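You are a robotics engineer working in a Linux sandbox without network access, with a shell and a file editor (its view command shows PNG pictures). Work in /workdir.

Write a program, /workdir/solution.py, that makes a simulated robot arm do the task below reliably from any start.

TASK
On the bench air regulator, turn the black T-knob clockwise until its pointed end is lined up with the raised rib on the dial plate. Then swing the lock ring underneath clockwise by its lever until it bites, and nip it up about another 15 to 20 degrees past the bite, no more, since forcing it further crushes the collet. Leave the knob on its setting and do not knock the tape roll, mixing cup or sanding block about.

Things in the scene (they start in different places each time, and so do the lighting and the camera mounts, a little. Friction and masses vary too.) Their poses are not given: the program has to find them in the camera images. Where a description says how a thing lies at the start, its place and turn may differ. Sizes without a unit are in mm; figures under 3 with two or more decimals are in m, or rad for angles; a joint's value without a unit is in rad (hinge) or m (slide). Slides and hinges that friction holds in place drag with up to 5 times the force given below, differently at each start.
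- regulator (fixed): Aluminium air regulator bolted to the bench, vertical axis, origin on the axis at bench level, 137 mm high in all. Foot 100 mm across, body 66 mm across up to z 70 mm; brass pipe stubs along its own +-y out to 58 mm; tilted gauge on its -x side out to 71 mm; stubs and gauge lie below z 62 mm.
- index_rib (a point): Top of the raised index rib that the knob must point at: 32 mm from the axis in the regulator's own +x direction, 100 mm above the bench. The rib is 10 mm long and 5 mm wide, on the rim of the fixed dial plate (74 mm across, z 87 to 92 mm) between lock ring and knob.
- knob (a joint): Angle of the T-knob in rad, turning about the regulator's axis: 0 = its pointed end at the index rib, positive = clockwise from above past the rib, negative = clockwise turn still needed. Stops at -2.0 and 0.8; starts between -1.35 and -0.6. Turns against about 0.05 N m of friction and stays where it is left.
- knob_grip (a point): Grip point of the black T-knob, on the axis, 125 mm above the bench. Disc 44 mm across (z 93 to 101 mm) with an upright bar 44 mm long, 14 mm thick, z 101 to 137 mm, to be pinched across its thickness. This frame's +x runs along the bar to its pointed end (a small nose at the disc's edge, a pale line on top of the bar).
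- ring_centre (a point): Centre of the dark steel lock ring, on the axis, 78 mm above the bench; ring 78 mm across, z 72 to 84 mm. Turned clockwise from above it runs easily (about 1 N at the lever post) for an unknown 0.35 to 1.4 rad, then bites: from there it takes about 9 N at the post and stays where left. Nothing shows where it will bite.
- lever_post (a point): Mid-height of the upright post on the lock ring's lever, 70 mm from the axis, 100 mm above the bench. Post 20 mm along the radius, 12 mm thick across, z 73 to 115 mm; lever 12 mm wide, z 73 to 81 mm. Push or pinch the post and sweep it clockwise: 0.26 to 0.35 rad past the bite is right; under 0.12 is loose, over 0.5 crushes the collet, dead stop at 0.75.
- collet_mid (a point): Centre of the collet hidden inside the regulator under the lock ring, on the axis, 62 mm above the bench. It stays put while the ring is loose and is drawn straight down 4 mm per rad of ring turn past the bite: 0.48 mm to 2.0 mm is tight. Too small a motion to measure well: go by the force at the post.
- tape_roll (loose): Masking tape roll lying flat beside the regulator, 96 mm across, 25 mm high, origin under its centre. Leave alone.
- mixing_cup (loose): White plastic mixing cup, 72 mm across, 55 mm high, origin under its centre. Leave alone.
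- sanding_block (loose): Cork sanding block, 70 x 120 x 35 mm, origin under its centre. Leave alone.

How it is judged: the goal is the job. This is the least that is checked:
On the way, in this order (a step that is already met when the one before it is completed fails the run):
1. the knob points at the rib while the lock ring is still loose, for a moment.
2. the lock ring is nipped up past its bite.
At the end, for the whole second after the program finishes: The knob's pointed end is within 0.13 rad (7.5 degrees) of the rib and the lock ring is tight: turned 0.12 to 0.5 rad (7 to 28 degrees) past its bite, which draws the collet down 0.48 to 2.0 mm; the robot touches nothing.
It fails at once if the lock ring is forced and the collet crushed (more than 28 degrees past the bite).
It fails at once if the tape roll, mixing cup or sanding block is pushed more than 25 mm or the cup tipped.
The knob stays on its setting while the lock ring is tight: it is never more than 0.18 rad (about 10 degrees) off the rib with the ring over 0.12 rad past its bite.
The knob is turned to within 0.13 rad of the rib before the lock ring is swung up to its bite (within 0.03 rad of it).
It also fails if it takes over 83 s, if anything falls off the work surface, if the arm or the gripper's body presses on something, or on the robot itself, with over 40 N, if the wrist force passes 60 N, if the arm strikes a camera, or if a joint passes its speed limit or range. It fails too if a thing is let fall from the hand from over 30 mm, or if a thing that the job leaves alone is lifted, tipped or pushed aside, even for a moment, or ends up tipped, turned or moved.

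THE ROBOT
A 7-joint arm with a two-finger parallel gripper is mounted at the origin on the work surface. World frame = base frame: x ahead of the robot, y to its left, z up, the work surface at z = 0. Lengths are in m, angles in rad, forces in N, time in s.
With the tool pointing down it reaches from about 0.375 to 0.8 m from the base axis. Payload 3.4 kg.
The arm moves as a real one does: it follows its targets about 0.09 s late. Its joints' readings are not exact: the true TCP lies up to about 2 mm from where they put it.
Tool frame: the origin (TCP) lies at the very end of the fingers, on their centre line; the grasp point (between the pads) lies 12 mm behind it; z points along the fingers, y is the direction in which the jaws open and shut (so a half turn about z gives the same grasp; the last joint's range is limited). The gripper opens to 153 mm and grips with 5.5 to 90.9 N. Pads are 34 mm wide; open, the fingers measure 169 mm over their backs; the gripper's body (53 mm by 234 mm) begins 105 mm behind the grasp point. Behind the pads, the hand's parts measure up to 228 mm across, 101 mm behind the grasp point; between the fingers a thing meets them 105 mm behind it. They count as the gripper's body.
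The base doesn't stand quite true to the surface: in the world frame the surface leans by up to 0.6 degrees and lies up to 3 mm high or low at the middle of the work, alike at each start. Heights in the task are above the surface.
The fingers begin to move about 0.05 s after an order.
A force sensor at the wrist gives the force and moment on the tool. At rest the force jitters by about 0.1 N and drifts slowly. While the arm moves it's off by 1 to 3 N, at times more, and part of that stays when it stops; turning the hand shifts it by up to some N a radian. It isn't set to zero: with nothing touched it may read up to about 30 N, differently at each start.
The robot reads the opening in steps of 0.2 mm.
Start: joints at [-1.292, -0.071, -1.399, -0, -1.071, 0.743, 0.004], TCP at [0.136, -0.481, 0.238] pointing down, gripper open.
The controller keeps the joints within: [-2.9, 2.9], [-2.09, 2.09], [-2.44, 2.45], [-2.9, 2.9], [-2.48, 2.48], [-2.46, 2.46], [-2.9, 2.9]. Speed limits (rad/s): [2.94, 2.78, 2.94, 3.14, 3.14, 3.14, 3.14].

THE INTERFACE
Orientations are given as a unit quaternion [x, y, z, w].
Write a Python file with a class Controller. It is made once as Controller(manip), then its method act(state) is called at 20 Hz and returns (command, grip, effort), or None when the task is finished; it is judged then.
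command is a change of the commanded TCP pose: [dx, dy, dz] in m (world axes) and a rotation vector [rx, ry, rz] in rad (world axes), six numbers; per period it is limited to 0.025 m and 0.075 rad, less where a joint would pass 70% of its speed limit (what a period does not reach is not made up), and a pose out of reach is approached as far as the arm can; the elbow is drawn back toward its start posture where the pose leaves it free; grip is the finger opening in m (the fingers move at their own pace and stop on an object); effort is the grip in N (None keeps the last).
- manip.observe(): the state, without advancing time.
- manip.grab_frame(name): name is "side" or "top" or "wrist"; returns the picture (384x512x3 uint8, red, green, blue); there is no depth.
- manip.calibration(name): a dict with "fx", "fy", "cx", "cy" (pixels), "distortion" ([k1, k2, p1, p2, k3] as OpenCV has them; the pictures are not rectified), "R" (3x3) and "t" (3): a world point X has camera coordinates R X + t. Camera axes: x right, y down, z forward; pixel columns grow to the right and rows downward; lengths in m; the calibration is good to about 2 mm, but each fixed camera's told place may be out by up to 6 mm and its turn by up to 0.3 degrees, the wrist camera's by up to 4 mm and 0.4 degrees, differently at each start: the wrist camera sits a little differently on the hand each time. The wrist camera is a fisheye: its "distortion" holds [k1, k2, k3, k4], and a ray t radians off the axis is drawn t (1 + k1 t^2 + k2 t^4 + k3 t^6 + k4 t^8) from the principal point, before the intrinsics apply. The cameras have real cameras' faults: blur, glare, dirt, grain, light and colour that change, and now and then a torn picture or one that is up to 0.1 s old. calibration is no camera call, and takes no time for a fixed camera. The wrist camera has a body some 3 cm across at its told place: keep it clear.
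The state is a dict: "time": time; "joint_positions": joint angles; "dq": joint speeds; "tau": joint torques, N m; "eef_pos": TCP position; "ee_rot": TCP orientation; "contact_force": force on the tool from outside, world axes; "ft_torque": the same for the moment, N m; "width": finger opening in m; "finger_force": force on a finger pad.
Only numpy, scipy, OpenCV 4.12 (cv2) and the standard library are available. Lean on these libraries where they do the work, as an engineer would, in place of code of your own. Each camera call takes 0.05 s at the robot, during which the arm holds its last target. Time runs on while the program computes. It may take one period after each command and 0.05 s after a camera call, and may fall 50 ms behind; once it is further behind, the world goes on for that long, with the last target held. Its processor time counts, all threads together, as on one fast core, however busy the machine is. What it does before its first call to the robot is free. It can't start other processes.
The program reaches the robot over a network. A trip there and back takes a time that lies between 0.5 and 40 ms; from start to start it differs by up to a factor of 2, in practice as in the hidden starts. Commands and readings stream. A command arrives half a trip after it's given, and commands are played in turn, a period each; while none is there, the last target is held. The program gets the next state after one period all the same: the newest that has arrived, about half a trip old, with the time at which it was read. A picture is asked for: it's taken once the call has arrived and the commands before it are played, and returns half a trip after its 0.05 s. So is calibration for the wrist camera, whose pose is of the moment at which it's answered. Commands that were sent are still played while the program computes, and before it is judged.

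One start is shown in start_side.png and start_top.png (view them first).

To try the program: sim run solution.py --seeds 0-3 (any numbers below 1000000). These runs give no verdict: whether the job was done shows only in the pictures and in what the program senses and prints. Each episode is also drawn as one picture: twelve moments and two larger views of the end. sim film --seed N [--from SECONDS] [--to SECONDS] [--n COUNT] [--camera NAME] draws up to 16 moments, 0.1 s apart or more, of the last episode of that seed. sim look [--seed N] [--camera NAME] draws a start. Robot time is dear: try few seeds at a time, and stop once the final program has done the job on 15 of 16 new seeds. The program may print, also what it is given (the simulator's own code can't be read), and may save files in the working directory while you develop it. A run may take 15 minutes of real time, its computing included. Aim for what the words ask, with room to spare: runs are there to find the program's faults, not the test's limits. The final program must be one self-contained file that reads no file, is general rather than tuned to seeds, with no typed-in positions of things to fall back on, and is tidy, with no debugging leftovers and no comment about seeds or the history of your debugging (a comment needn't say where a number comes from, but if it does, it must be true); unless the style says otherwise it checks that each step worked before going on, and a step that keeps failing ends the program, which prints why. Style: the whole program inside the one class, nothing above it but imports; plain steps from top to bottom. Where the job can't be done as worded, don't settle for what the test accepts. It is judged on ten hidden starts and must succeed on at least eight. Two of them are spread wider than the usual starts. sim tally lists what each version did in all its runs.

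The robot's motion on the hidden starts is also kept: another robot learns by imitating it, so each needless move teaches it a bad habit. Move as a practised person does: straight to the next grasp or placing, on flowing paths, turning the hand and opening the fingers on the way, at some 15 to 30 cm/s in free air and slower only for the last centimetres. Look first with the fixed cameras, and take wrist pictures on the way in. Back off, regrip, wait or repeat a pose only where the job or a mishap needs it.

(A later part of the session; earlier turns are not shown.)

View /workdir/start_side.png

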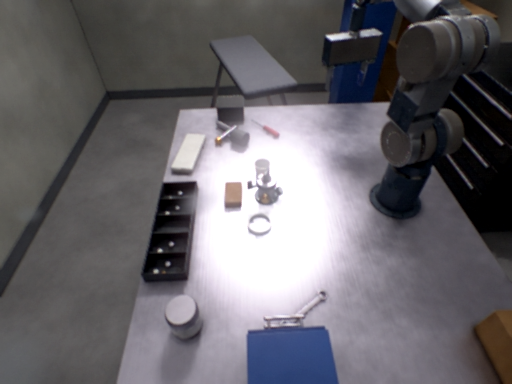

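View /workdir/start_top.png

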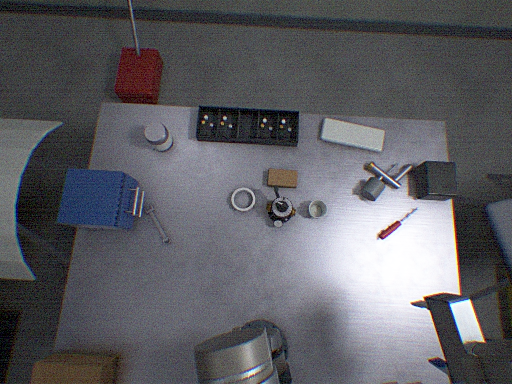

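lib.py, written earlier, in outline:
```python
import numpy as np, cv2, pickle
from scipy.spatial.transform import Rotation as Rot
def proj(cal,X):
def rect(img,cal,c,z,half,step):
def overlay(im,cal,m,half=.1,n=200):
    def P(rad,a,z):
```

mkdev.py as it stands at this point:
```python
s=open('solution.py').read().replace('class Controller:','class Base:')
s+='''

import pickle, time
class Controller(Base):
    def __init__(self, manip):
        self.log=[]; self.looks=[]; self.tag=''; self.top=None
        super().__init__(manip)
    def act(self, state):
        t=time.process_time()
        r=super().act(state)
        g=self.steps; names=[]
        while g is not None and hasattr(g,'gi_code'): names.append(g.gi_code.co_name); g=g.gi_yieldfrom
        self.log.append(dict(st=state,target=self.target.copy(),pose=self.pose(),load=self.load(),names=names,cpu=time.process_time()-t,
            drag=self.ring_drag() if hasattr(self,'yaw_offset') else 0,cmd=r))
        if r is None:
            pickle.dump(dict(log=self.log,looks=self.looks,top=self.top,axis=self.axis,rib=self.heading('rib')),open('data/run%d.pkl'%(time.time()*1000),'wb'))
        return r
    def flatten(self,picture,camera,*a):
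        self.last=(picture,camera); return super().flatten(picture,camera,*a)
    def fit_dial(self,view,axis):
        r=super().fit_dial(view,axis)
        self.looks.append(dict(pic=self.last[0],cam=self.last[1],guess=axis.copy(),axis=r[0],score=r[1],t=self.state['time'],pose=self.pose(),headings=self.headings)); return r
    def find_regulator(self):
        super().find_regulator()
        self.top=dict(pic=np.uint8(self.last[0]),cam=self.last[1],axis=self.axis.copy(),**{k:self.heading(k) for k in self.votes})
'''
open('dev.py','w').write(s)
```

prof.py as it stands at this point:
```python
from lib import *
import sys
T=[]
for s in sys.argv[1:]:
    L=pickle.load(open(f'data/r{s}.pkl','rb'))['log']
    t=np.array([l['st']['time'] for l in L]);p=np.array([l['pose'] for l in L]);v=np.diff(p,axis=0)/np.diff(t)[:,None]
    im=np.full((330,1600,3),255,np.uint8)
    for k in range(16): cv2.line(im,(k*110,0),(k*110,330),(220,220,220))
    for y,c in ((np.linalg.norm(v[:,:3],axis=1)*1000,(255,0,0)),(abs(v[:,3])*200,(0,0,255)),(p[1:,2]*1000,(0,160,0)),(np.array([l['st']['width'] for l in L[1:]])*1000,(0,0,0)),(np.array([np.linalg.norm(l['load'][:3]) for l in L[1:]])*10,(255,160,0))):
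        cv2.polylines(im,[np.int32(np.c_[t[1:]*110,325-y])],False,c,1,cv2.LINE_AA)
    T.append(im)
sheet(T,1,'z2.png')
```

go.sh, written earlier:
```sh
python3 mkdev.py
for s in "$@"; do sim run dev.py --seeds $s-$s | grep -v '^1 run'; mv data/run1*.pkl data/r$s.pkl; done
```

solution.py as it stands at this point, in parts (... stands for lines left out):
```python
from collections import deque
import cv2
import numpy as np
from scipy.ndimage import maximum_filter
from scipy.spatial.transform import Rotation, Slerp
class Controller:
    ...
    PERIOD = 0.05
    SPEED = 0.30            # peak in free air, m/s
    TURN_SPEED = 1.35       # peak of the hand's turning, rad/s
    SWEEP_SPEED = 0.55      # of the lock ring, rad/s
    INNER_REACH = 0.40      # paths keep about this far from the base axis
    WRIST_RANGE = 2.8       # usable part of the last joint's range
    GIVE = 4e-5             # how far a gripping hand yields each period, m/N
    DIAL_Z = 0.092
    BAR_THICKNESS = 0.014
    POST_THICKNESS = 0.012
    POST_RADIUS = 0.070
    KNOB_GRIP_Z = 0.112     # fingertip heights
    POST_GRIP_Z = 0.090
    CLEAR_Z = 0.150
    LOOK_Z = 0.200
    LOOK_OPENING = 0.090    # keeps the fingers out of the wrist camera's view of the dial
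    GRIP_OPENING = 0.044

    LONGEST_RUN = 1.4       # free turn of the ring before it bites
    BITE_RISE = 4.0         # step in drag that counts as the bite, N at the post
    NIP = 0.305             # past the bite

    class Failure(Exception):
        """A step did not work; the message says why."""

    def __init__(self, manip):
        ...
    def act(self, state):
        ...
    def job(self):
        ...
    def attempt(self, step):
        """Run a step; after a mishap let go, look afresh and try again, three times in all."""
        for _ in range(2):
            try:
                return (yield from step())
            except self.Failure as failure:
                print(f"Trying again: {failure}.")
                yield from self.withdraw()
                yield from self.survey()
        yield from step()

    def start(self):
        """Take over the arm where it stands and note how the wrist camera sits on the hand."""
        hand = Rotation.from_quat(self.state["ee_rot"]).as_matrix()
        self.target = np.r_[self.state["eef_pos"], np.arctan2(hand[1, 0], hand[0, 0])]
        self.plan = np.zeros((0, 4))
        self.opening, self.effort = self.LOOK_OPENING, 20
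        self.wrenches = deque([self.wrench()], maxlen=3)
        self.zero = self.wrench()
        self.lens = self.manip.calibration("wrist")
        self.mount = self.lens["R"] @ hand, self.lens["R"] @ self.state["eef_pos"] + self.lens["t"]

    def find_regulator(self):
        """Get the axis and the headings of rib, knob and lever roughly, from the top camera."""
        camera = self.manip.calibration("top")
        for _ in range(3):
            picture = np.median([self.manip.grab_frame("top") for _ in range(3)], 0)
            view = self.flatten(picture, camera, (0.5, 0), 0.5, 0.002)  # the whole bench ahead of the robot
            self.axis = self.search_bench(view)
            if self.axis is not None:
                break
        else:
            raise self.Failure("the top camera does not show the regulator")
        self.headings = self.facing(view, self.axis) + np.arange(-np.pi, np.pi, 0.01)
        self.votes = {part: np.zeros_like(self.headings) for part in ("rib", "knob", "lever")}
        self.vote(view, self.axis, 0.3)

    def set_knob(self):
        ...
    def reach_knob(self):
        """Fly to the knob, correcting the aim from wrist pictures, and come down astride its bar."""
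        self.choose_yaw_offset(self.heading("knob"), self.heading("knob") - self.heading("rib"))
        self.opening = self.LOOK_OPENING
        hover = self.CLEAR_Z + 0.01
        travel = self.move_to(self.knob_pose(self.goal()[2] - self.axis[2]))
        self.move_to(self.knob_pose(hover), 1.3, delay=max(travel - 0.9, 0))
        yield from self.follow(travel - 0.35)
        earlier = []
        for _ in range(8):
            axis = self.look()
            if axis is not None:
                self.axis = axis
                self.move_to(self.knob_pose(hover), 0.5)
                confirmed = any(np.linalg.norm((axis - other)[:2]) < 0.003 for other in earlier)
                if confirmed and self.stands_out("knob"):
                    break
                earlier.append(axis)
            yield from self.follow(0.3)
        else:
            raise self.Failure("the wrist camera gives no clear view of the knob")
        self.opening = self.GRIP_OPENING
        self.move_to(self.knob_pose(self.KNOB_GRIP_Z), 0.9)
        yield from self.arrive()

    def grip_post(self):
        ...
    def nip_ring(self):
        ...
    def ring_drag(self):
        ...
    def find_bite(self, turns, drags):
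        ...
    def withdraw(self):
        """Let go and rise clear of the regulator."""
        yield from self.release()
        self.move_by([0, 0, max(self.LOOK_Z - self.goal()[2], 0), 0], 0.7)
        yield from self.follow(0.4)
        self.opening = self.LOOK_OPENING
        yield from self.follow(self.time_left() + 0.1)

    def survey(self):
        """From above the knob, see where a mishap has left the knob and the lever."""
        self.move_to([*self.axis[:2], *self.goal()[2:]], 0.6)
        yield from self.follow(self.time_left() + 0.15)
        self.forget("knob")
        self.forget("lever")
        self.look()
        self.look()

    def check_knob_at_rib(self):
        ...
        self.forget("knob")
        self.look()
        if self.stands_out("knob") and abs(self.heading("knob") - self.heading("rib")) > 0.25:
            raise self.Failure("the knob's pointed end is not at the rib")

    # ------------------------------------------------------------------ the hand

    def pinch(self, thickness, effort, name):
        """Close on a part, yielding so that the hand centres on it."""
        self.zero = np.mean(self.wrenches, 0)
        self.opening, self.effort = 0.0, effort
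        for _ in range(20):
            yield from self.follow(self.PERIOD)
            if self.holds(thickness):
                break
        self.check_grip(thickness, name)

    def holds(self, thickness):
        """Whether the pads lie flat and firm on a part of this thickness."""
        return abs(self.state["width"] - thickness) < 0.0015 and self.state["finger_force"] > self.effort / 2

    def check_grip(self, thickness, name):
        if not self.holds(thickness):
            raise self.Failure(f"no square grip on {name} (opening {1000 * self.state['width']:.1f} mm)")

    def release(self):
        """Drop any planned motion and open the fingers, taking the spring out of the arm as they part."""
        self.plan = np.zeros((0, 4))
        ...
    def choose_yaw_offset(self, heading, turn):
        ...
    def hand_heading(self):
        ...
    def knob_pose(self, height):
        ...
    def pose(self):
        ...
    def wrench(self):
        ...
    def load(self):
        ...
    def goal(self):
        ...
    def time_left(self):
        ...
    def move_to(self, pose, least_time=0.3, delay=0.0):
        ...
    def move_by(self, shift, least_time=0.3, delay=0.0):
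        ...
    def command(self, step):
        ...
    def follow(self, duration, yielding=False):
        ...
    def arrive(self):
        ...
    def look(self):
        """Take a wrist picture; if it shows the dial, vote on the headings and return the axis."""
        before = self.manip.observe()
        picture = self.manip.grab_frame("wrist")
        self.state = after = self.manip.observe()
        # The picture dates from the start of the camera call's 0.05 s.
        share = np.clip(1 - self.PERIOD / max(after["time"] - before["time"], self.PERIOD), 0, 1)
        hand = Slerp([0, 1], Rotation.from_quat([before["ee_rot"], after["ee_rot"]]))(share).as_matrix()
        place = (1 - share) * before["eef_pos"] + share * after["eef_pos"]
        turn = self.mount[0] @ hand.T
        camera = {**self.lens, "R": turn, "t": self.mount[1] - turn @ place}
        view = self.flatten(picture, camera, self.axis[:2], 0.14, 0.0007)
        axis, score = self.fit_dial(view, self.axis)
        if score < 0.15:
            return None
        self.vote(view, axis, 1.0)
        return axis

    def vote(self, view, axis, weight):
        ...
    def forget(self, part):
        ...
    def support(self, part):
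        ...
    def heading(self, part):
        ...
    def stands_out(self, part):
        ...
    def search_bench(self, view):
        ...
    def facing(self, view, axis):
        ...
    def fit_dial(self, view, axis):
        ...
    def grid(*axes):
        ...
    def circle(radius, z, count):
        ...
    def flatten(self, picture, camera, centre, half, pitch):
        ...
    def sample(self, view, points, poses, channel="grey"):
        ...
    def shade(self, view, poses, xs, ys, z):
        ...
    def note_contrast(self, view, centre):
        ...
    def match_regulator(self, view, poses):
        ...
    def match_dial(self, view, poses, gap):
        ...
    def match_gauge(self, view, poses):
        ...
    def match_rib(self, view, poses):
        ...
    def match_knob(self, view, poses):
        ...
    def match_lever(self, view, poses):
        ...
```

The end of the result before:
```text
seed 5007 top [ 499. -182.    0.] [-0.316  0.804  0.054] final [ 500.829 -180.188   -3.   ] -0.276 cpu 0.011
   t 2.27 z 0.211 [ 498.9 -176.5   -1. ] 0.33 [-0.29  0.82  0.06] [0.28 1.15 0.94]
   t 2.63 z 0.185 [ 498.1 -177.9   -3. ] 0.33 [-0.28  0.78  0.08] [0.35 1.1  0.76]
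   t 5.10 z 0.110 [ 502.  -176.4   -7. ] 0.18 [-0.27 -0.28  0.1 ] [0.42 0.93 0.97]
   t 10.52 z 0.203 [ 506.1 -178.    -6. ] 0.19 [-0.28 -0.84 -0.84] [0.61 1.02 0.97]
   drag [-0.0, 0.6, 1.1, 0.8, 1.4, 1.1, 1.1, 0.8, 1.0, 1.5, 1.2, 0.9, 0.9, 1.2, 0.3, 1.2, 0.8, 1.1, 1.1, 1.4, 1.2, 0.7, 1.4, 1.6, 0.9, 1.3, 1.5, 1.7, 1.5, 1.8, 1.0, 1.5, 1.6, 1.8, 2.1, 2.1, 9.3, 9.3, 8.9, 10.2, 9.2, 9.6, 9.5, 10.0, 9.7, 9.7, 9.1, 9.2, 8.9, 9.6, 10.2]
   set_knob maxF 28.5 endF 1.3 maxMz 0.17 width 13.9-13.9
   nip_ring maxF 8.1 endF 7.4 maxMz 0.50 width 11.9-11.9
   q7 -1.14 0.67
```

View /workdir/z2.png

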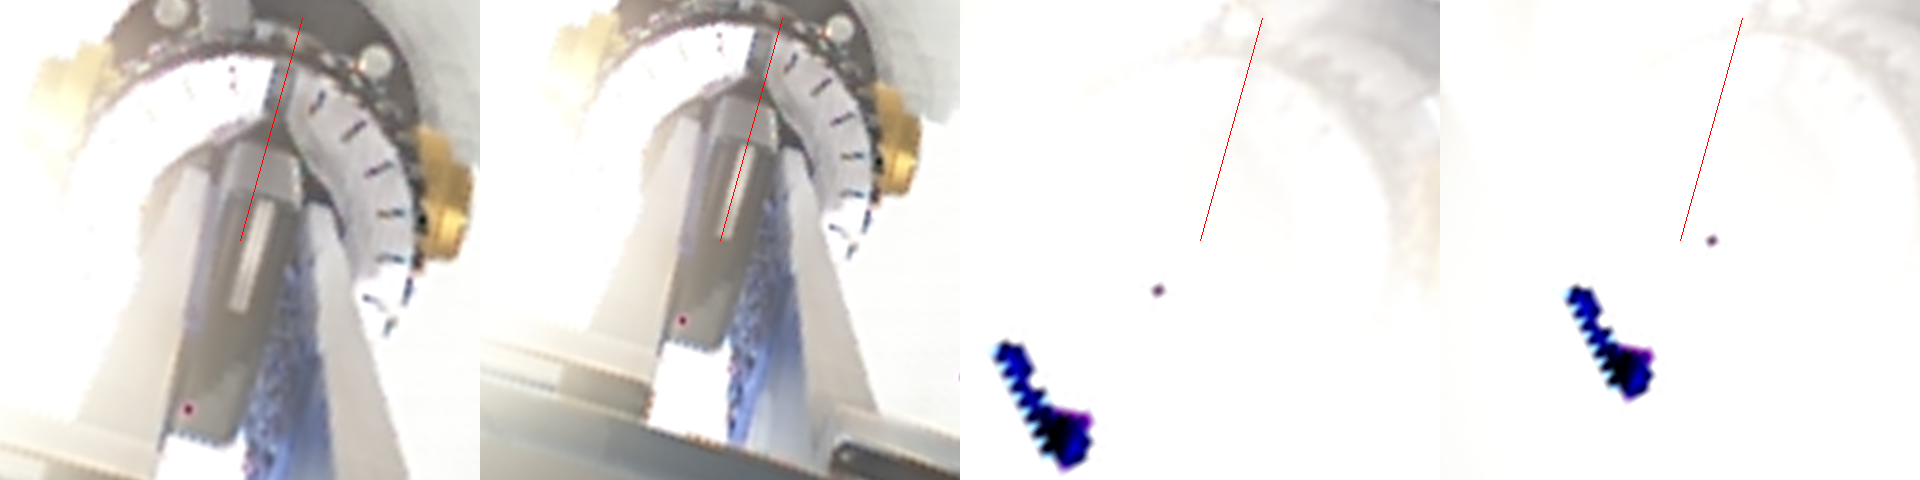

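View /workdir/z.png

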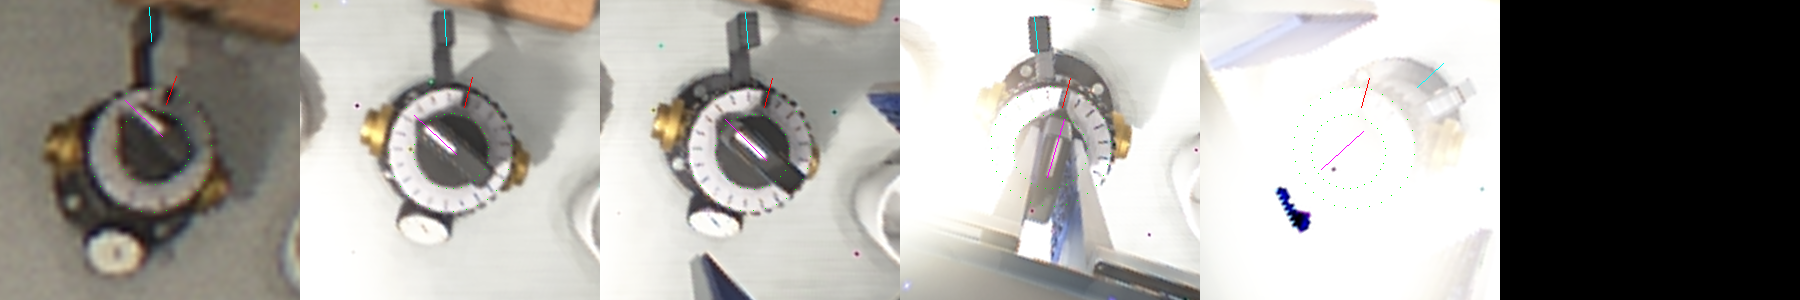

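```bash
cd /workdir; python3 - <<'E'
from lib import *
import glob
from solution import Controller
v=Controller(None)
for f in sorted(glob.glob('data/r*.pkl')):
    o=[]
    for k in pickle.load(open(f,'rb'))['looks']:
        view=v.flatten(k['pic'],k['cam'],k['guess'][:2],.14,.0007); v.fit_dial(view,k['guess']); o.append(int(view['contrast']))
    print(f,o)
s=open('solution.py').read()
def rep(a,b):
    global s
    assert s.count(a)==1,a
    s=s.replace(a,b)
def between(a,b,new):
    global s
    i=s.index(a); j=s.index(b,i); s=s[:i]+new+s[j:]
rep('''        for _ in range(2):
            try:''','''        for turn in (1.2, 2.0):
            try:''')
rep('yield from self.survey()','yield from self.survey(turn)')
rep('''        self.votes = {part''','''        self.sightings = []
        self.votes = {part''')
between('        earlier = []\n','        else:\n            raise self.Failure("the wrist camera gives','''        for _ in range(5):
            self.look()
            if self.sightings:
                self.axis = self.sightings[-1].copy()
                self.move_to(self.knob_pose(hover), 0.5)
            confirmed = any(np.linalg.norm((self.axis - other)[:2]) < 0.003 for other in self.sightings[:-1])
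            if confirmed and self.stands_out("knob"):
                break
            yield from self.follow(0.3)
''')
between('    def survey(','        yield from self.follow(self.time_left() + 0.15)','''    def survey(self, turn):
        """See where a mishap has left the knob and the lever, with the hand turned to escape any glare."""
        yaw = self.goal()[3] + np.copysign(turn, self.state["joint_positions"][6])
        self.move_to([*self.axis[:2], self.goal()[2], yaw], 0.6)
''')
between('    def pinch(','    def check_grip','''    def pinch(self, thickness, effort, name):
        """Close lightly on a part, yielding so that the hand centres on it, then grip with the given effort."""
        self.zero = np.mean(self.wrenches, 0)
        self.opening, self.effort = 0.0, self.LIGHT_GRIP
        for _ in range(25):
            yield from self.follow(self.PERIOD, yielding=True)
            if self.holds(thickness):
                break
        self.check_grip(thickness, name)
        self.effort = effort

    def holds(self, thickness):
        """Whether the pads press flat on a part of this thickness."""
        return abs(self.state["width"] - thickness) < 0.0015 and self.state["finger_force"] > self.LIGHT_GRIP / 3

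''')
rep('''    GRIP_OPENING = 0.044
''','''    GRIP_OPENING = 0.044
    LIGHT_GRIP = 15
''')
rep('self.LOOK_OPENING, 20','self.LOOK_OPENING, self.LIGHT_GRIP')
rep('vote on the headings and return the axis."""','note the axis and vote on the headings."""')
between('        if score < 0.15:','    def vote(','''        if score < 0.15 or view["contrast"] < 15:
            print("Passing over a wrist picture that does not show the dial.")
            return
        self.sightings.append(axis)
        self.vote(view, axis, 1.0)

''')
open('solution.py','w').write(s)
E
python3 mkdev.py; cp dev.py glare.py; cat >> glare.py <<'E'
    def fit_dial(self,view,axis):
        to_eye=view['eye'][:2]-axis[:2]
        if np.cos(np.arctan2(to_eye[1],to_eye[0])-self.top['knob']+.2)>.8: view['grey'][:]=255
        return super().fit_dial(view,axis)
E
sim run glare.py --seeds 5007-5007; rm data/run1*; bash go.sh 5007; python3 ana.py 5007 | tail -4; python3 prof.py 5007
```

View /workdir/z2.png

```text
data/r0.pkl [182, 177, 180, 197, 151]
data/r1.pkl [68, 79, 83, 85, 147]
data/r166.pkl [174, 165, 165, 197, 171]
data/r196.pkl [136, 139, 130, 82, 106]
data/r21.pkl [107, 87, 87, 73, 92]
data/r31.pkl [54, 73, 77, 109, 163]
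data/r47.pkl [149, 135, 135, 132, 158]
data/r5007.pkl [173, 174, 141, 6]
data/r53.pkl [149, 140, 137, 209, 134]
data/r59.pkl [136, 122, 118, 116, 131]
data/r61.pkl [165, 151, 145, 143, 182]
data/r84.pkl [179, 176, 174, 177, 173, 178, 185, 226, 224, 153]
seed 5007: ran (16.67 s)
  peaks (forces smoothed over 0.04 s; joint_speed as a share of its limit): {'wrist_N': 10.62, 'joint_speed': 0.42}
  printed:
    Passing over a wrist picture that does not show the dial.
    Passing over a wrist picture that does not show the dial.
    Passing over a wrist picture that does not show the dial.
    Passing over a wrist picture that does not show the dial.
    Passing over a wrist picture that does not show the dial.
    Trying again: the wrist camera gives no clear view of the knob.
    Passing over a wrist picture that does not show the dial.
    The knob is 0.1 degrees from the rib.
    The ring bit after 50 degrees, dragging 8.4 N more, and was nipped up by 17.3 degrees.
    Passing over a wrist picture that does not show the dial.
    Done: the knob is on the rib and the lock ring is nipped up.
seed 5007 drawn, picture: /workdir/pics/film_32_5007.png
1 run
seed 5007: ran (11.82 s)
  peaks (forces smoothed over 0.04 s; joint_speed as a share of its limit): {'wrist_N': 19.57, 'joint_speed': 0.42}
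  printed:
    The knob is 0.5 degrees from the rib.
    The ring bit after 50 degrees, dragging 7.7 N more, and was nipped up by 17.4 degrees.
    Passing over a wrist picture that does not show the dial.
    Done: the knob is on the rib and the lock ring is nipped up.
seed 5007 drawn, picture: /workdir/pics/film_33_5007.png
   drag [0.0, 0.6, 1.1, 0.9, 1.4, 1.1, 1.2, 0.8, 1.0, 1.5, 1.3, 0.9, 0.9, 1.2, 0.3, 1.2, 0.8, 1.2, 1.2, 1.4, 1.2, 0.7, 1.4, 1.6, 0.9, 1.3, 1.5, 1.7, 1.5, 1.8, 1.0, 1.5, 1.6, 1.8, 2.1, 2.1, 9.3, 9.3, 8.9, 10.2, 9.2, 9.6, 9.5, 10.0, 9.7, 9.7, 9.1, 9.2, 8.9, 9.6, 10.2]
   set_knob maxF 24.5 endF 1.2 maxMz 0.17 width 13.9-13.9
   nip_ring maxF 8.1 endF 7.4 maxMz 0.50 width 11.9-11.9
   q7 -1.14 0.67
```

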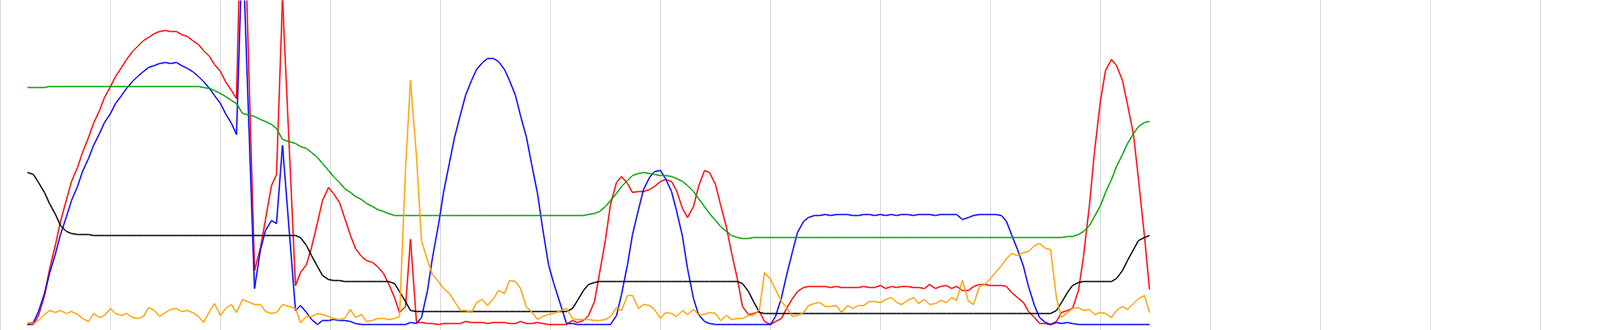

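```bash
cd /workdir; awk 'length>120{print FILENAME": "FNR}' solution.py; sim run solution.py --seeds 7100-7107 | grep -v drawn; sim run solution.py --seeds 7108-7115 | grep -v drawn; ls pics | grep _71
```

```text
seed 7100: ran (13.11 s)
  peaks (forces smoothed over 0.04 s; joint_speed as a share of its limit): {'wrist_N': 9.75, 'joint_speed': 0.4}
  printed:
    The knob is 0.0 degrees from the rib.
    The ring bit after 66 degrees, dragging 7.8 N more, and was nipped up by 17.4 degrees.
    Done: the knob is on the rib and the lock ring is nipped up.
seed 7101: ran (13.41 s)
  peaks (forces smoothed over 0.04 s; joint_speed as a share of its limit): {'wrist_N': 12.14, 'joint_speed': 0.42}
  printed:
    The knob is 0.0 degrees from the rib.
    The ring bit after 57 degrees, dragging 7.8 N more, and was nipped up by 17.4 degrees.
    Done: the knob is on the rib and the lock ring is nipped up.
seed 7102: ran (14.27 s)
  peaks (forces smoothed over 0.04 s; joint_speed as a share of its limit): {'wrist_N': 6.42, 'joint_speed': 0.41}
  printed:
    The knob is 0.0 degrees from the rib.
    The ring bit after 68 degrees, dragging 8.1 N more, and was nipped up by 17.5 degrees.
    Done: the knob is on the rib and the lock ring is nipped up.
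seed 7103: ran (11.77 s)
  peaks (forces smoothed over 0.04 s; joint_speed as a share of its limit): {'wrist_N': 15.81, 'joint_speed': 0.4}
  printed:
    The knob is 0.5 degrees from the rib.
    The ring bit after 44 degrees, dragging 8.0 N more, and was nipped up by 17.5 degrees.
    Done: the knob is on the rib and the lock ring is nipped up.
seed 7104: ran (13.27 s)
  peaks (forces smoothed over 0.04 s; joint_speed as a share of its limit): {'wrist_N': 12.11, 'joint_speed': 0.42}
  printed:
    The knob is 0.5 degrees from the rib.
    The ring bit after 66 degrees, dragging 7.3 N more, and was nipped up by 17.4 degrees.
    Done: the knob is on the rib and the lock ring is nipped up.
seed 7105: ran (11.44 s)
  peaks (forces smoothed over 0.04 s; joint_speed as a share of its limit): {'wrist_N': 5.51, 'joint_speed': 0.4}
  printed:
    The knob is 0.2 degrees from the rib.
    The ring bit after 28 degrees, dragging 7.3 N more, and was nipped up by 17.4 degrees.
    Done: the knob is on the rib and the lock ring is nipped up.
seed 7106: ran (12.5 s)
  peaks (forces smoothed over 0.04 s; joint_speed as a share of its limit): {'wrist_N': 7.48, 'joint_speed': 0.41}
  printed:
    The knob is 0.7 degrees from the rib.
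    The ring bit after 45 degrees, dragging 6.7 N more, and was nipped up by 17.4 degrees.
    Done: the knob is on the rib and the lock ring is nipped up.
seed 7107: ran (12.8 s)
  peaks (forces smoothed over 0.04 s; joint_speed as a share of its limit): {'wrist_N': 18.68, 'joint_speed': 0.39}
  printed:
    The knob is 0.6 degrees from the rib.
    The ring bit after 53 degrees, dragging 7.9 N more, and was nipped up by 17.4 degrees.
    Done: the knob is on the rib and the lock ring is nipped up.
8 run
seed 7108: ran (11.57 s)
  peaks (forces smoothed over 0.04 s; joint_speed as a share of its limit): {'wrist_N': 17.14, 'joint_speed': 0.41}
  printed:
    The knob is 0.1 degrees from the rib.
    The ring bit after 31 degrees, dragging 6.8 N more, and was nipped up by 17.4 degrees.
    Done: the knob is on the rib and the lock ring is nipped up.
seed 7109: ran (11.71 s)
  peaks (forces smoothed over 0.04 s; joint_speed as a share of its limit): {'wrist_N': 20.83, 'joint_speed': 0.42}
  printed:
    The knob is 0.3 degrees from the rib.
    The ring bit after 45 degrees, dragging 8.0 N more, and was nipped up by 17.4 degrees.
    Done: the knob is on the rib and the lock ring is nipped up.
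seed 7110: ran (11.88 s)
  peaks (forces smoothed over 0.04 s; joint_speed as a share of its limit): {'wrist_N': 7.29, 'joint_speed': 0.42}
  printed:
    The knob is 0.0 degrees from the rib.
    The ring bit after 28 degrees, dragging 7.6 N more, and was nipped up by 17.4 degrees.
    Done: the knob is on the rib and the lock ring is nipped up.
seed 7111: ran (12.6 s)
  peaks (forces smoothed over 0.04 s; joint_speed as a share of its limit): {'wrist_N': 7.03, 'joint_speed': 0.41}
  printed:
    The knob is 0.1 degrees from the rib.
    The ring bit after 47 degrees, dragging 7.5 N more, and was nipped up by 17.4 degrees.
    Done: the knob is on the rib and the lock ring is nipped up.
seed 7112: ran (11.35 s)
  peaks (forces smoothed over 0.04 s; joint_speed as a share of its limit): {'wrist_N': 8.24, 'joint_speed': 0.39}
  printed:
    The knob is 0.5 degrees from the rib.
    The ring bit after 44 degrees, dragging 7.7 N more, and was nipped up by 17.3 degrees.
    Done: the knob is on the rib and the lock ring is nipped up.
seed 7113: ran (12.36 s)
  peaks (forces smoothed over 0.04 s; joint_speed as a share of its limit): {'wrist_N': 12.83, 'joint_speed': 0.42}
  printed:
    The knob is 0.5 degrees from the rib.
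    The ring bit after 49 degrees, dragging 8.9 N more, and was nipped up by 17.4 degrees.
    Done: the knob is on the rib and the lock ring is nipped up.
seed 7114: ran (12.52 s)
  peaks (forces smoothed over 0.04 s; joint_speed as a share of its limit): {'wrist_N': 9.92, 'joint_speed': 0.42}
  printed:
    The knob is 0.0 degrees from the rib.
    The ring bit after 45 degrees, dragging 7.9 N more, and was nipped up by 17.4 degrees.
    Done: the knob is on the rib and the lock ring is nipped up.
seed 7115: ran (12.97 s)
  peaks (forces smoothed over 0.04 s; joint_speed as a share of its limit): {'wrist_N': 7.46, 'joint_speed': 0.42}
  printed:
    The knob is 0.0 degrees from the rib.
    The ring bit after 47 degrees, dragging 6.5 N more, and was nipped up by 17.4 degrees.
    Done: the knob is on the rib and the lock ring is nipped up.
8 run
film_41_7100.png
film_41_7101.png
film_41_7102.png
film_41_7103.png
film_41_7104.png
film_41_7105.png
film_41_7106.png
film_41_7107.png
film_49_7108.png
film_49_7109.png
film_49_7110.png
film_49_7111.png
film_49_7112.png
film_49_7113.png
film_49_7114.png
film_49_7115.png
```

```bash
cd /workdir; sim film --seed 7100 --camera wrist --from 5 --to 7.5 --n 4; sim film --seed 7100 --camera side --from 0 --to 13 --n 2; python3 -c "
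import cv2,glob
for f in sorted(glob.glob('pics/part*7100*')): print(f,cv2.imread(f).shape)
from lib import *
T=[];S=[]
for f in sorted(glob.glob('pics/film_4*_71*.png')):
    im=cv2.imread(f)[...,::-1]
    T.append(cv2.resize(im[865:945,265:345],None,fx=5,fy=5,interpolation=cv2.INTER_CUBIC))
    a=im[75:165,100:200]; b=im[525:615,1000:1100]
    S.append(cv2.resize(np.hstack([a,b]),None,fx=2.4,fy=2.4,interpolation=cv2.INTER_CUBIC))
sheet(T,4); sheet(S,4,'z2.png')"
```

View /workdir/z.png

View /workdir/z2.png

```text
picture: /workdir/pics/part_1_7100.png
picture: /workdir/pics/part_2_7100.png
pics/part_1_7100.png (900, 1200, 3)
pics/part_2_7100.png (450, 1200, 3)
```

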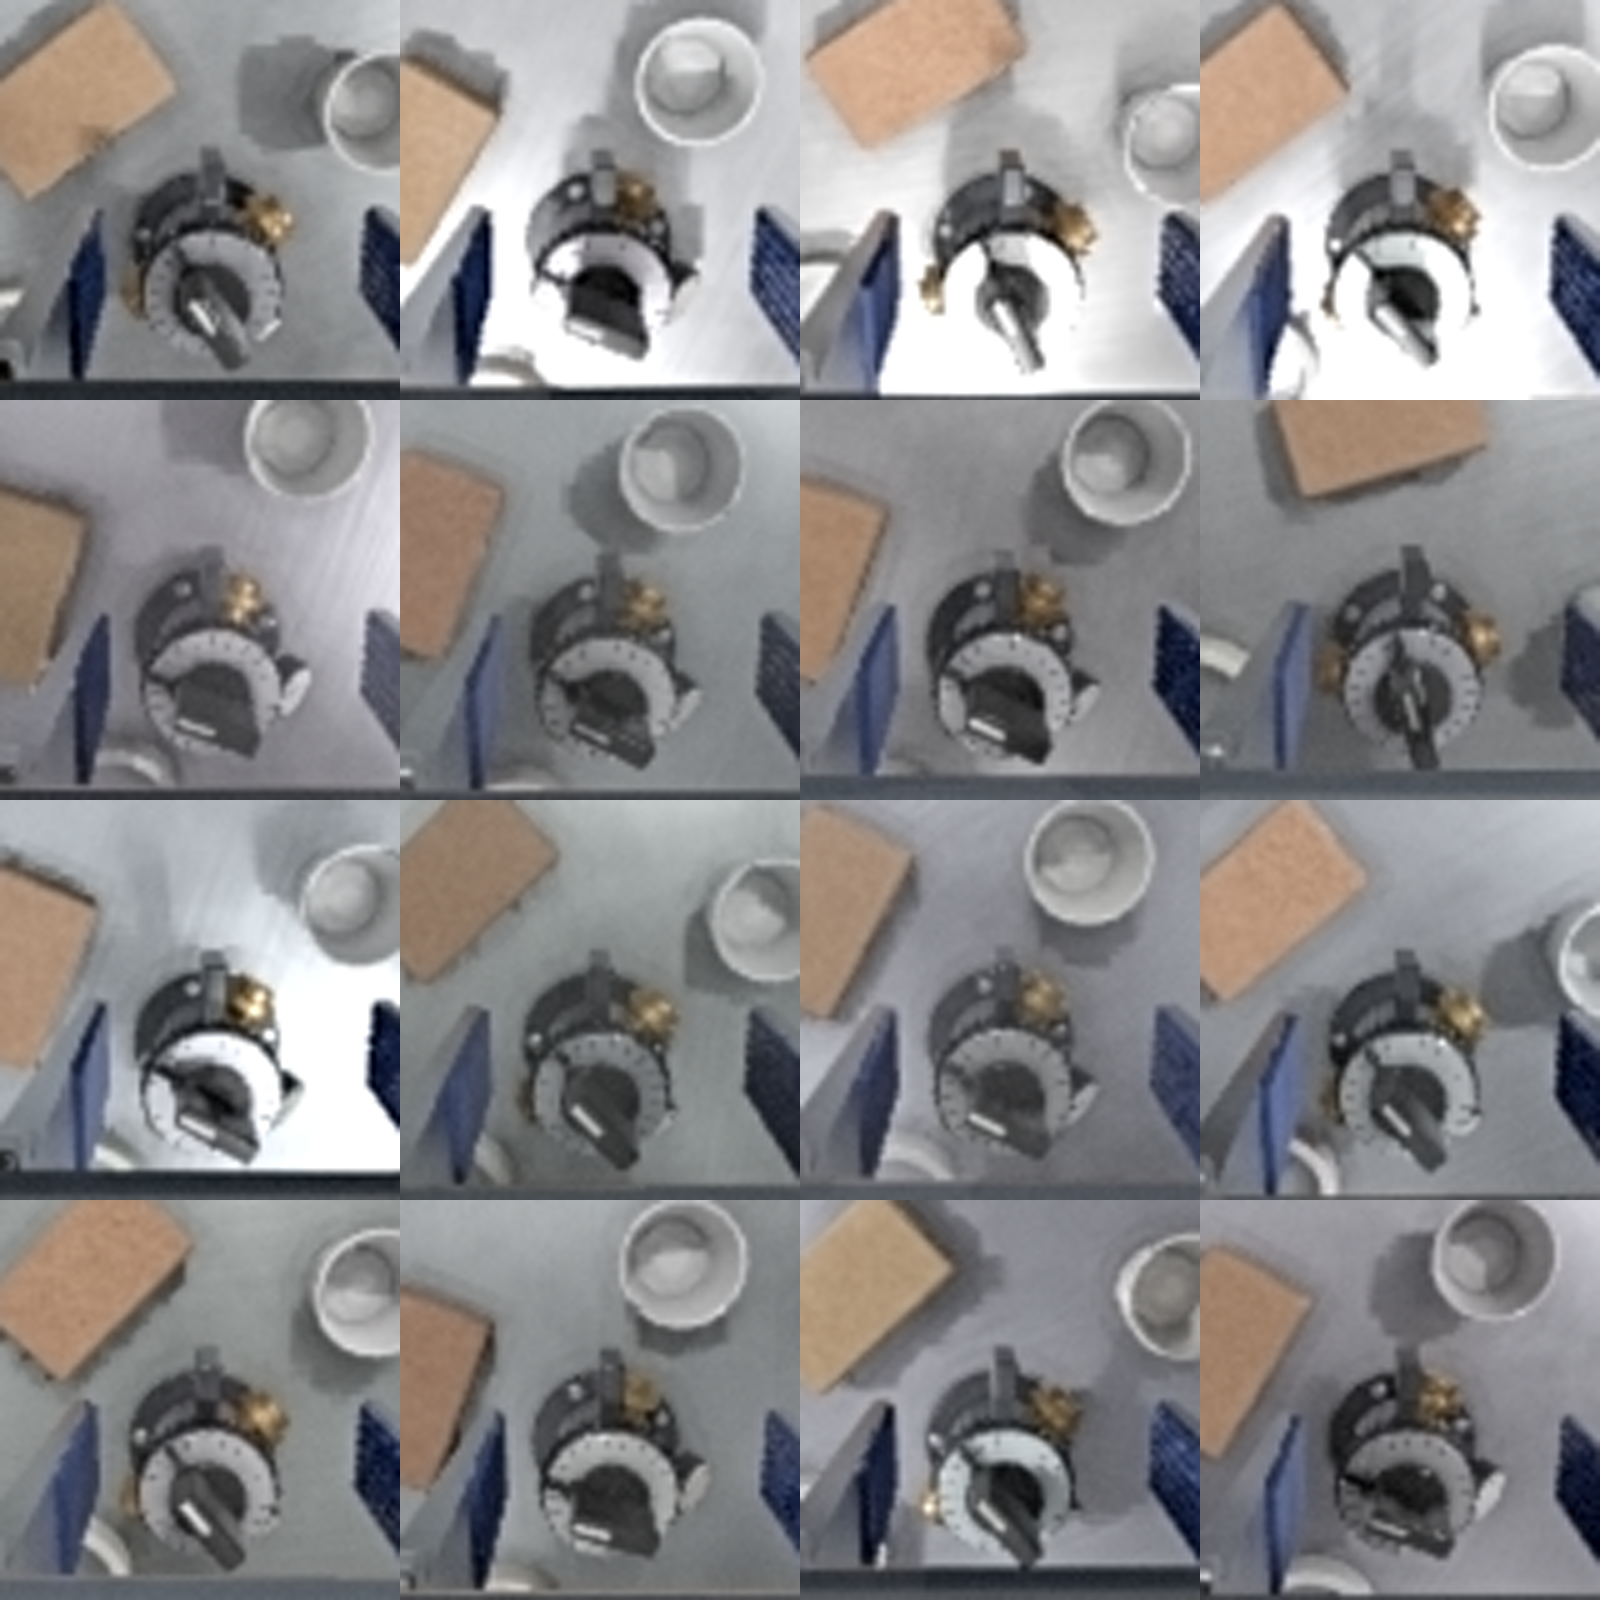

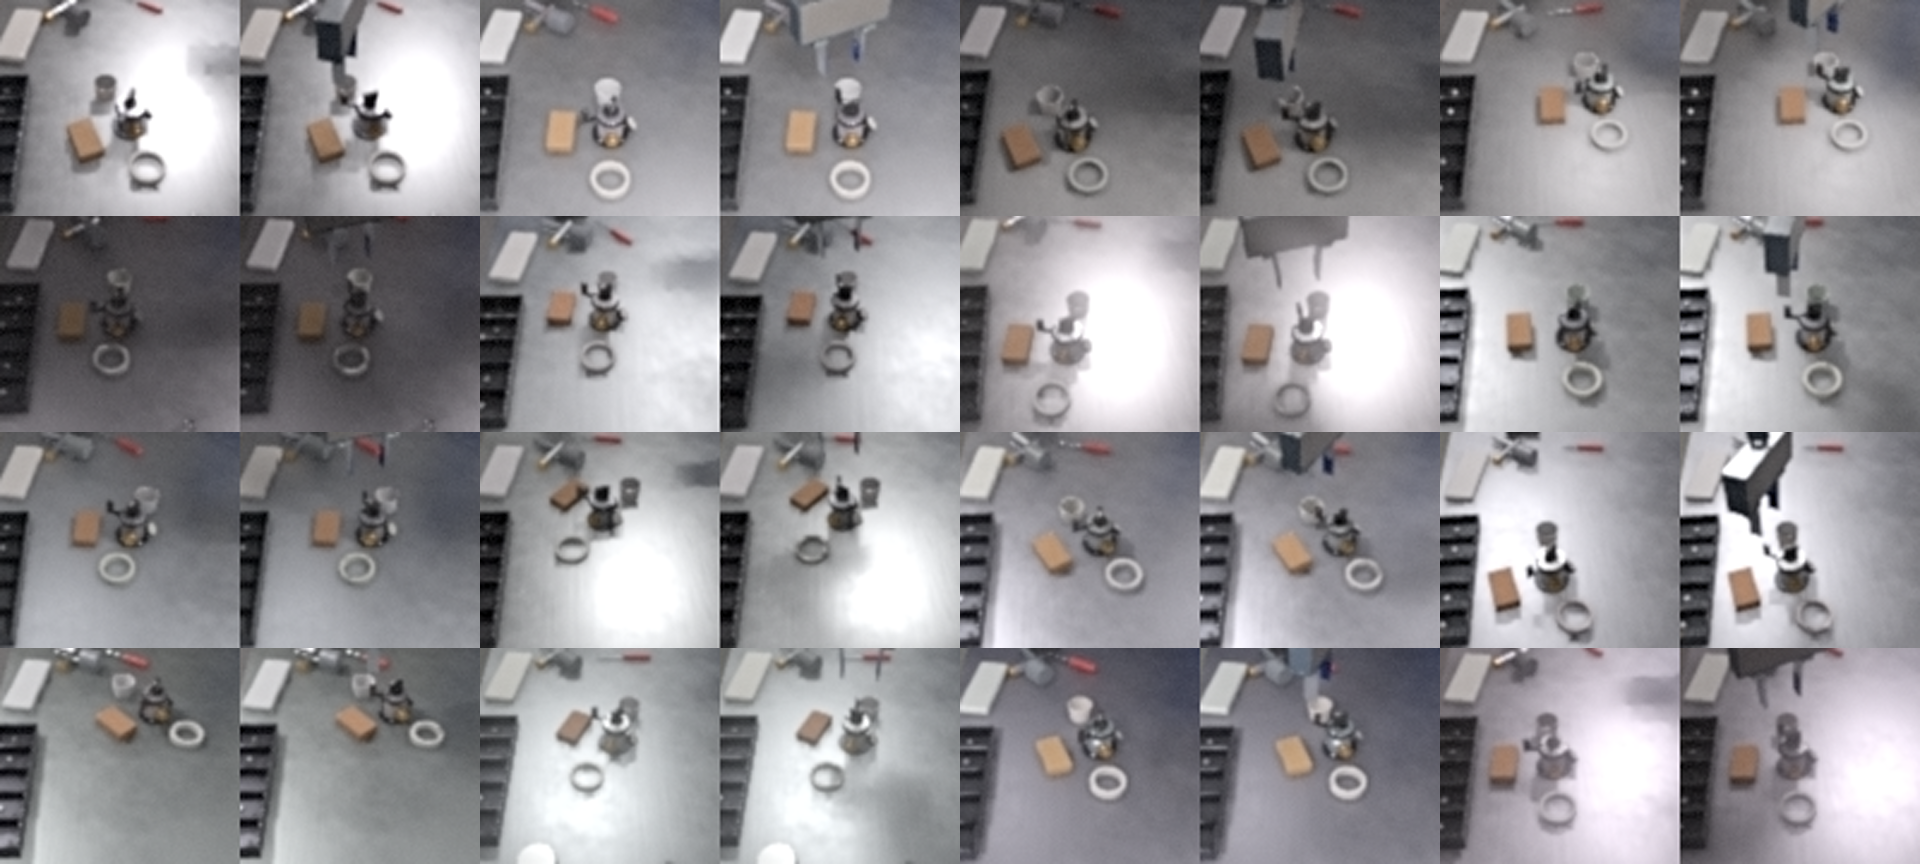

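```bash
cd /workdir; mkdir -p scratch; mv ana.py dev.py ex1.py ex2.py flip.py glare.py go.sh grab.py lib.py marg.py miss.py mkdev.py prof.py t1.py t2.py t3.py vis.py vis_old.py z.png z2.png data looks scratch/; rm -rf __pycache__; ls; sed -n 345,410p solution.py; sim tally
```

```text
pics
scratch
solution.py
start_side.png
start_top.png
            if len(self.plan) < 2 and np.linalg.norm((self.pose() - self.goal())[:3]) < 0.005:
                return
        self.target = self.pose()
        raise self.Failure("the arm fell short of its target")

    # ------------------------------------------------------------------ looking

    def look(self):
        """Take a wrist picture; if it shows the dial, note the axis and vote on the headings."""
        before = self.manip.observe()
        picture = self.manip.grab_frame("wrist")
        self.state = after = self.manip.observe()
        # The picture dates from the start of the camera call's 0.05 s.
        share = np.clip(1 - self.PERIOD / max(after["time"] - before["time"], self.PERIOD), 0, 1)
        hand = Slerp([0, 1], Rotation.from_quat([before["ee_rot"], after["ee_rot"]]))(share).as_matrix()
        place = (1 - share) * before["eef_pos"] + share * after["eef_pos"]
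        turn = self.mount[0] @ hand.T
        camera = {**self.lens, "R": turn, "t": self.mount[1] - turn @ place}
        view = self.flatten(picture, camera, self.axis[:2], 0.14, 0.0007)
        axis, score = self.fit_dial(view, self.axis)
        if score < 0.15 or view["contrast"] < 15:
            print("Passing over a wrist picture that does not show the dial.")
            return
        self.sightings.append(axis)
        self.vote(view, axis, 1.0)

    def vote(self, view, axis, weight):
        """Add a view's evidence for each heading of the rib, the knob and the lever."""
        poses = self.grid(*axis[:, None], self.headings)
        self.votes["knob"] += weight * self.match_knob(view, poses)
        self.votes["lever"] += weight * self.match_lever(view, poses)
        fingers_hide_rib = self.opening == 0 and np.cos(self.yaw_offset) > 0
        if not fingers_hide_rib:
            self.votes["rib"] += weight * self.match_rib(view, poses)

    def forget(self, part):
        """Let the next picture outweigh all earlier ones for a part that has moved."""
        self.votes[part] *= 0.01

    def support(self, part):
        """The votes for a part, at those headings it can have on this regulator."""
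        low, high = {"rib": (-0.45, 0.45), "knob": (-0.6, 1.8), "lever": (-np.pi, np.pi)}[part]
        offsets = self.headings - self.headings.mean()
        return np.where((offsets > low) & (offsets < high), self.votes[part], -np.inf)

    def heading(self, part):
        return self.headings[self.support(part).argmax()]

    def stands_out(self, part):
        """Whether a part's best heading is well ahead of any other."""
        support = self.support(part)
        return support.max() - support[abs(self.headings - self.heading(part)) > 0.2].max() > 0.15

    def search_bench(self, view):
        """The regulator's axis in a view of the whole bench, or None."""
        radius = np.hypot(*np.mgrid[-21:22, -21:22]) * view["pitch"]
        dial = cv2.GaussianBlur(np.float32((radius > 0.022) & (radius < 0.036)), None, 1.2)
        likeness = cv2.matchTemplate(view["grey"], dial, cv2.TM_CCOEFF_NORMED)
        rows, columns = np.nonzero(likeness == maximum_filter(likeness, 15))
        centres = view["corner"] + (np.c_[columns, rows] + 21) * view["pitch"]
        poses = np.concatenate([self.grid([x], [y], [0], np.arange(-np.pi, np.pi, 0.1))
                                for x, y in centres[np.argsort(-likeness[rows, columns])[:40]]])
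        scores = self.match_regulator(view, poses)
        if scores.max() < 0.7:
            return None
        x, y = poses[scores.argmax(), :2]
versions 1-1: 1 runs
version 2, grab.py: 8 runs, on seeds 0-5,9,11; peak wrist force 0 N, highest fall 0 mm, largest shift of a thing to be left alone 0 mm
version 3, ex1.py: 1 runs, on seeds 0; peak wrist force 3 N, highest fall 0 mm, largest shift of a thing to be left alone 0 mm
version 4, ex2.py: 1 runs, on seeds 0; peak wrist force 26 N, highest fall 0 mm, largest shift of a thing to be left alone 0 mm
version 5, dev.py: 8 runs, on seeds 0-1,21,31,47,53,59,61; peak wrist force 15 N, highest fall 0 mm, largest shift of a thing to be left alone 0 mm
version 6, flip.py: 1 runs, on seeds 196; peak wrist force 14 N, highest fall 0 mm, largest shift of a thing to be left alone 0 mm
version 7, miss.py: 1 runs, on seeds 84; peak wrist force 9 N, highest fall 0 mm, largest shift of a thing to be left alone 0 mm
version 8, dev.py: 1 runs, on seeds 166; peak wrist force 18 N, highest fall 0 mm, largest shift of a thing to be left alone 0 mm
version 9, solution.py: 8 runs, on seeds 5000-5007; peak wrist force 20 N, highest fall 0 mm, largest shift of a thing to be left alone 0 mm
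version 10, dev.py: 1 runs, on seeds 5007; peak wrist force 20 N, highest fall 0 mm, largest shift of a thing to be left alone 0 mm
version 11, glare.py: 1 runs, on seeds 5007; peak wrist force 11 N, highest fall 0 mm, largest shift of a thing to be left alone 0 mm
version 12, dev.py: 1 runs, on seeds 5007; peak wrist force 20 N, highest fall 0 mm, largest shift of a thing to be left alone 0 mm
version 13, solution.py as it stands: 16 runs, on seeds 7100-7115; peak wrist force 21 N, highest fall 0 mm, largest shift of a thing to be left alone 0 mm
```

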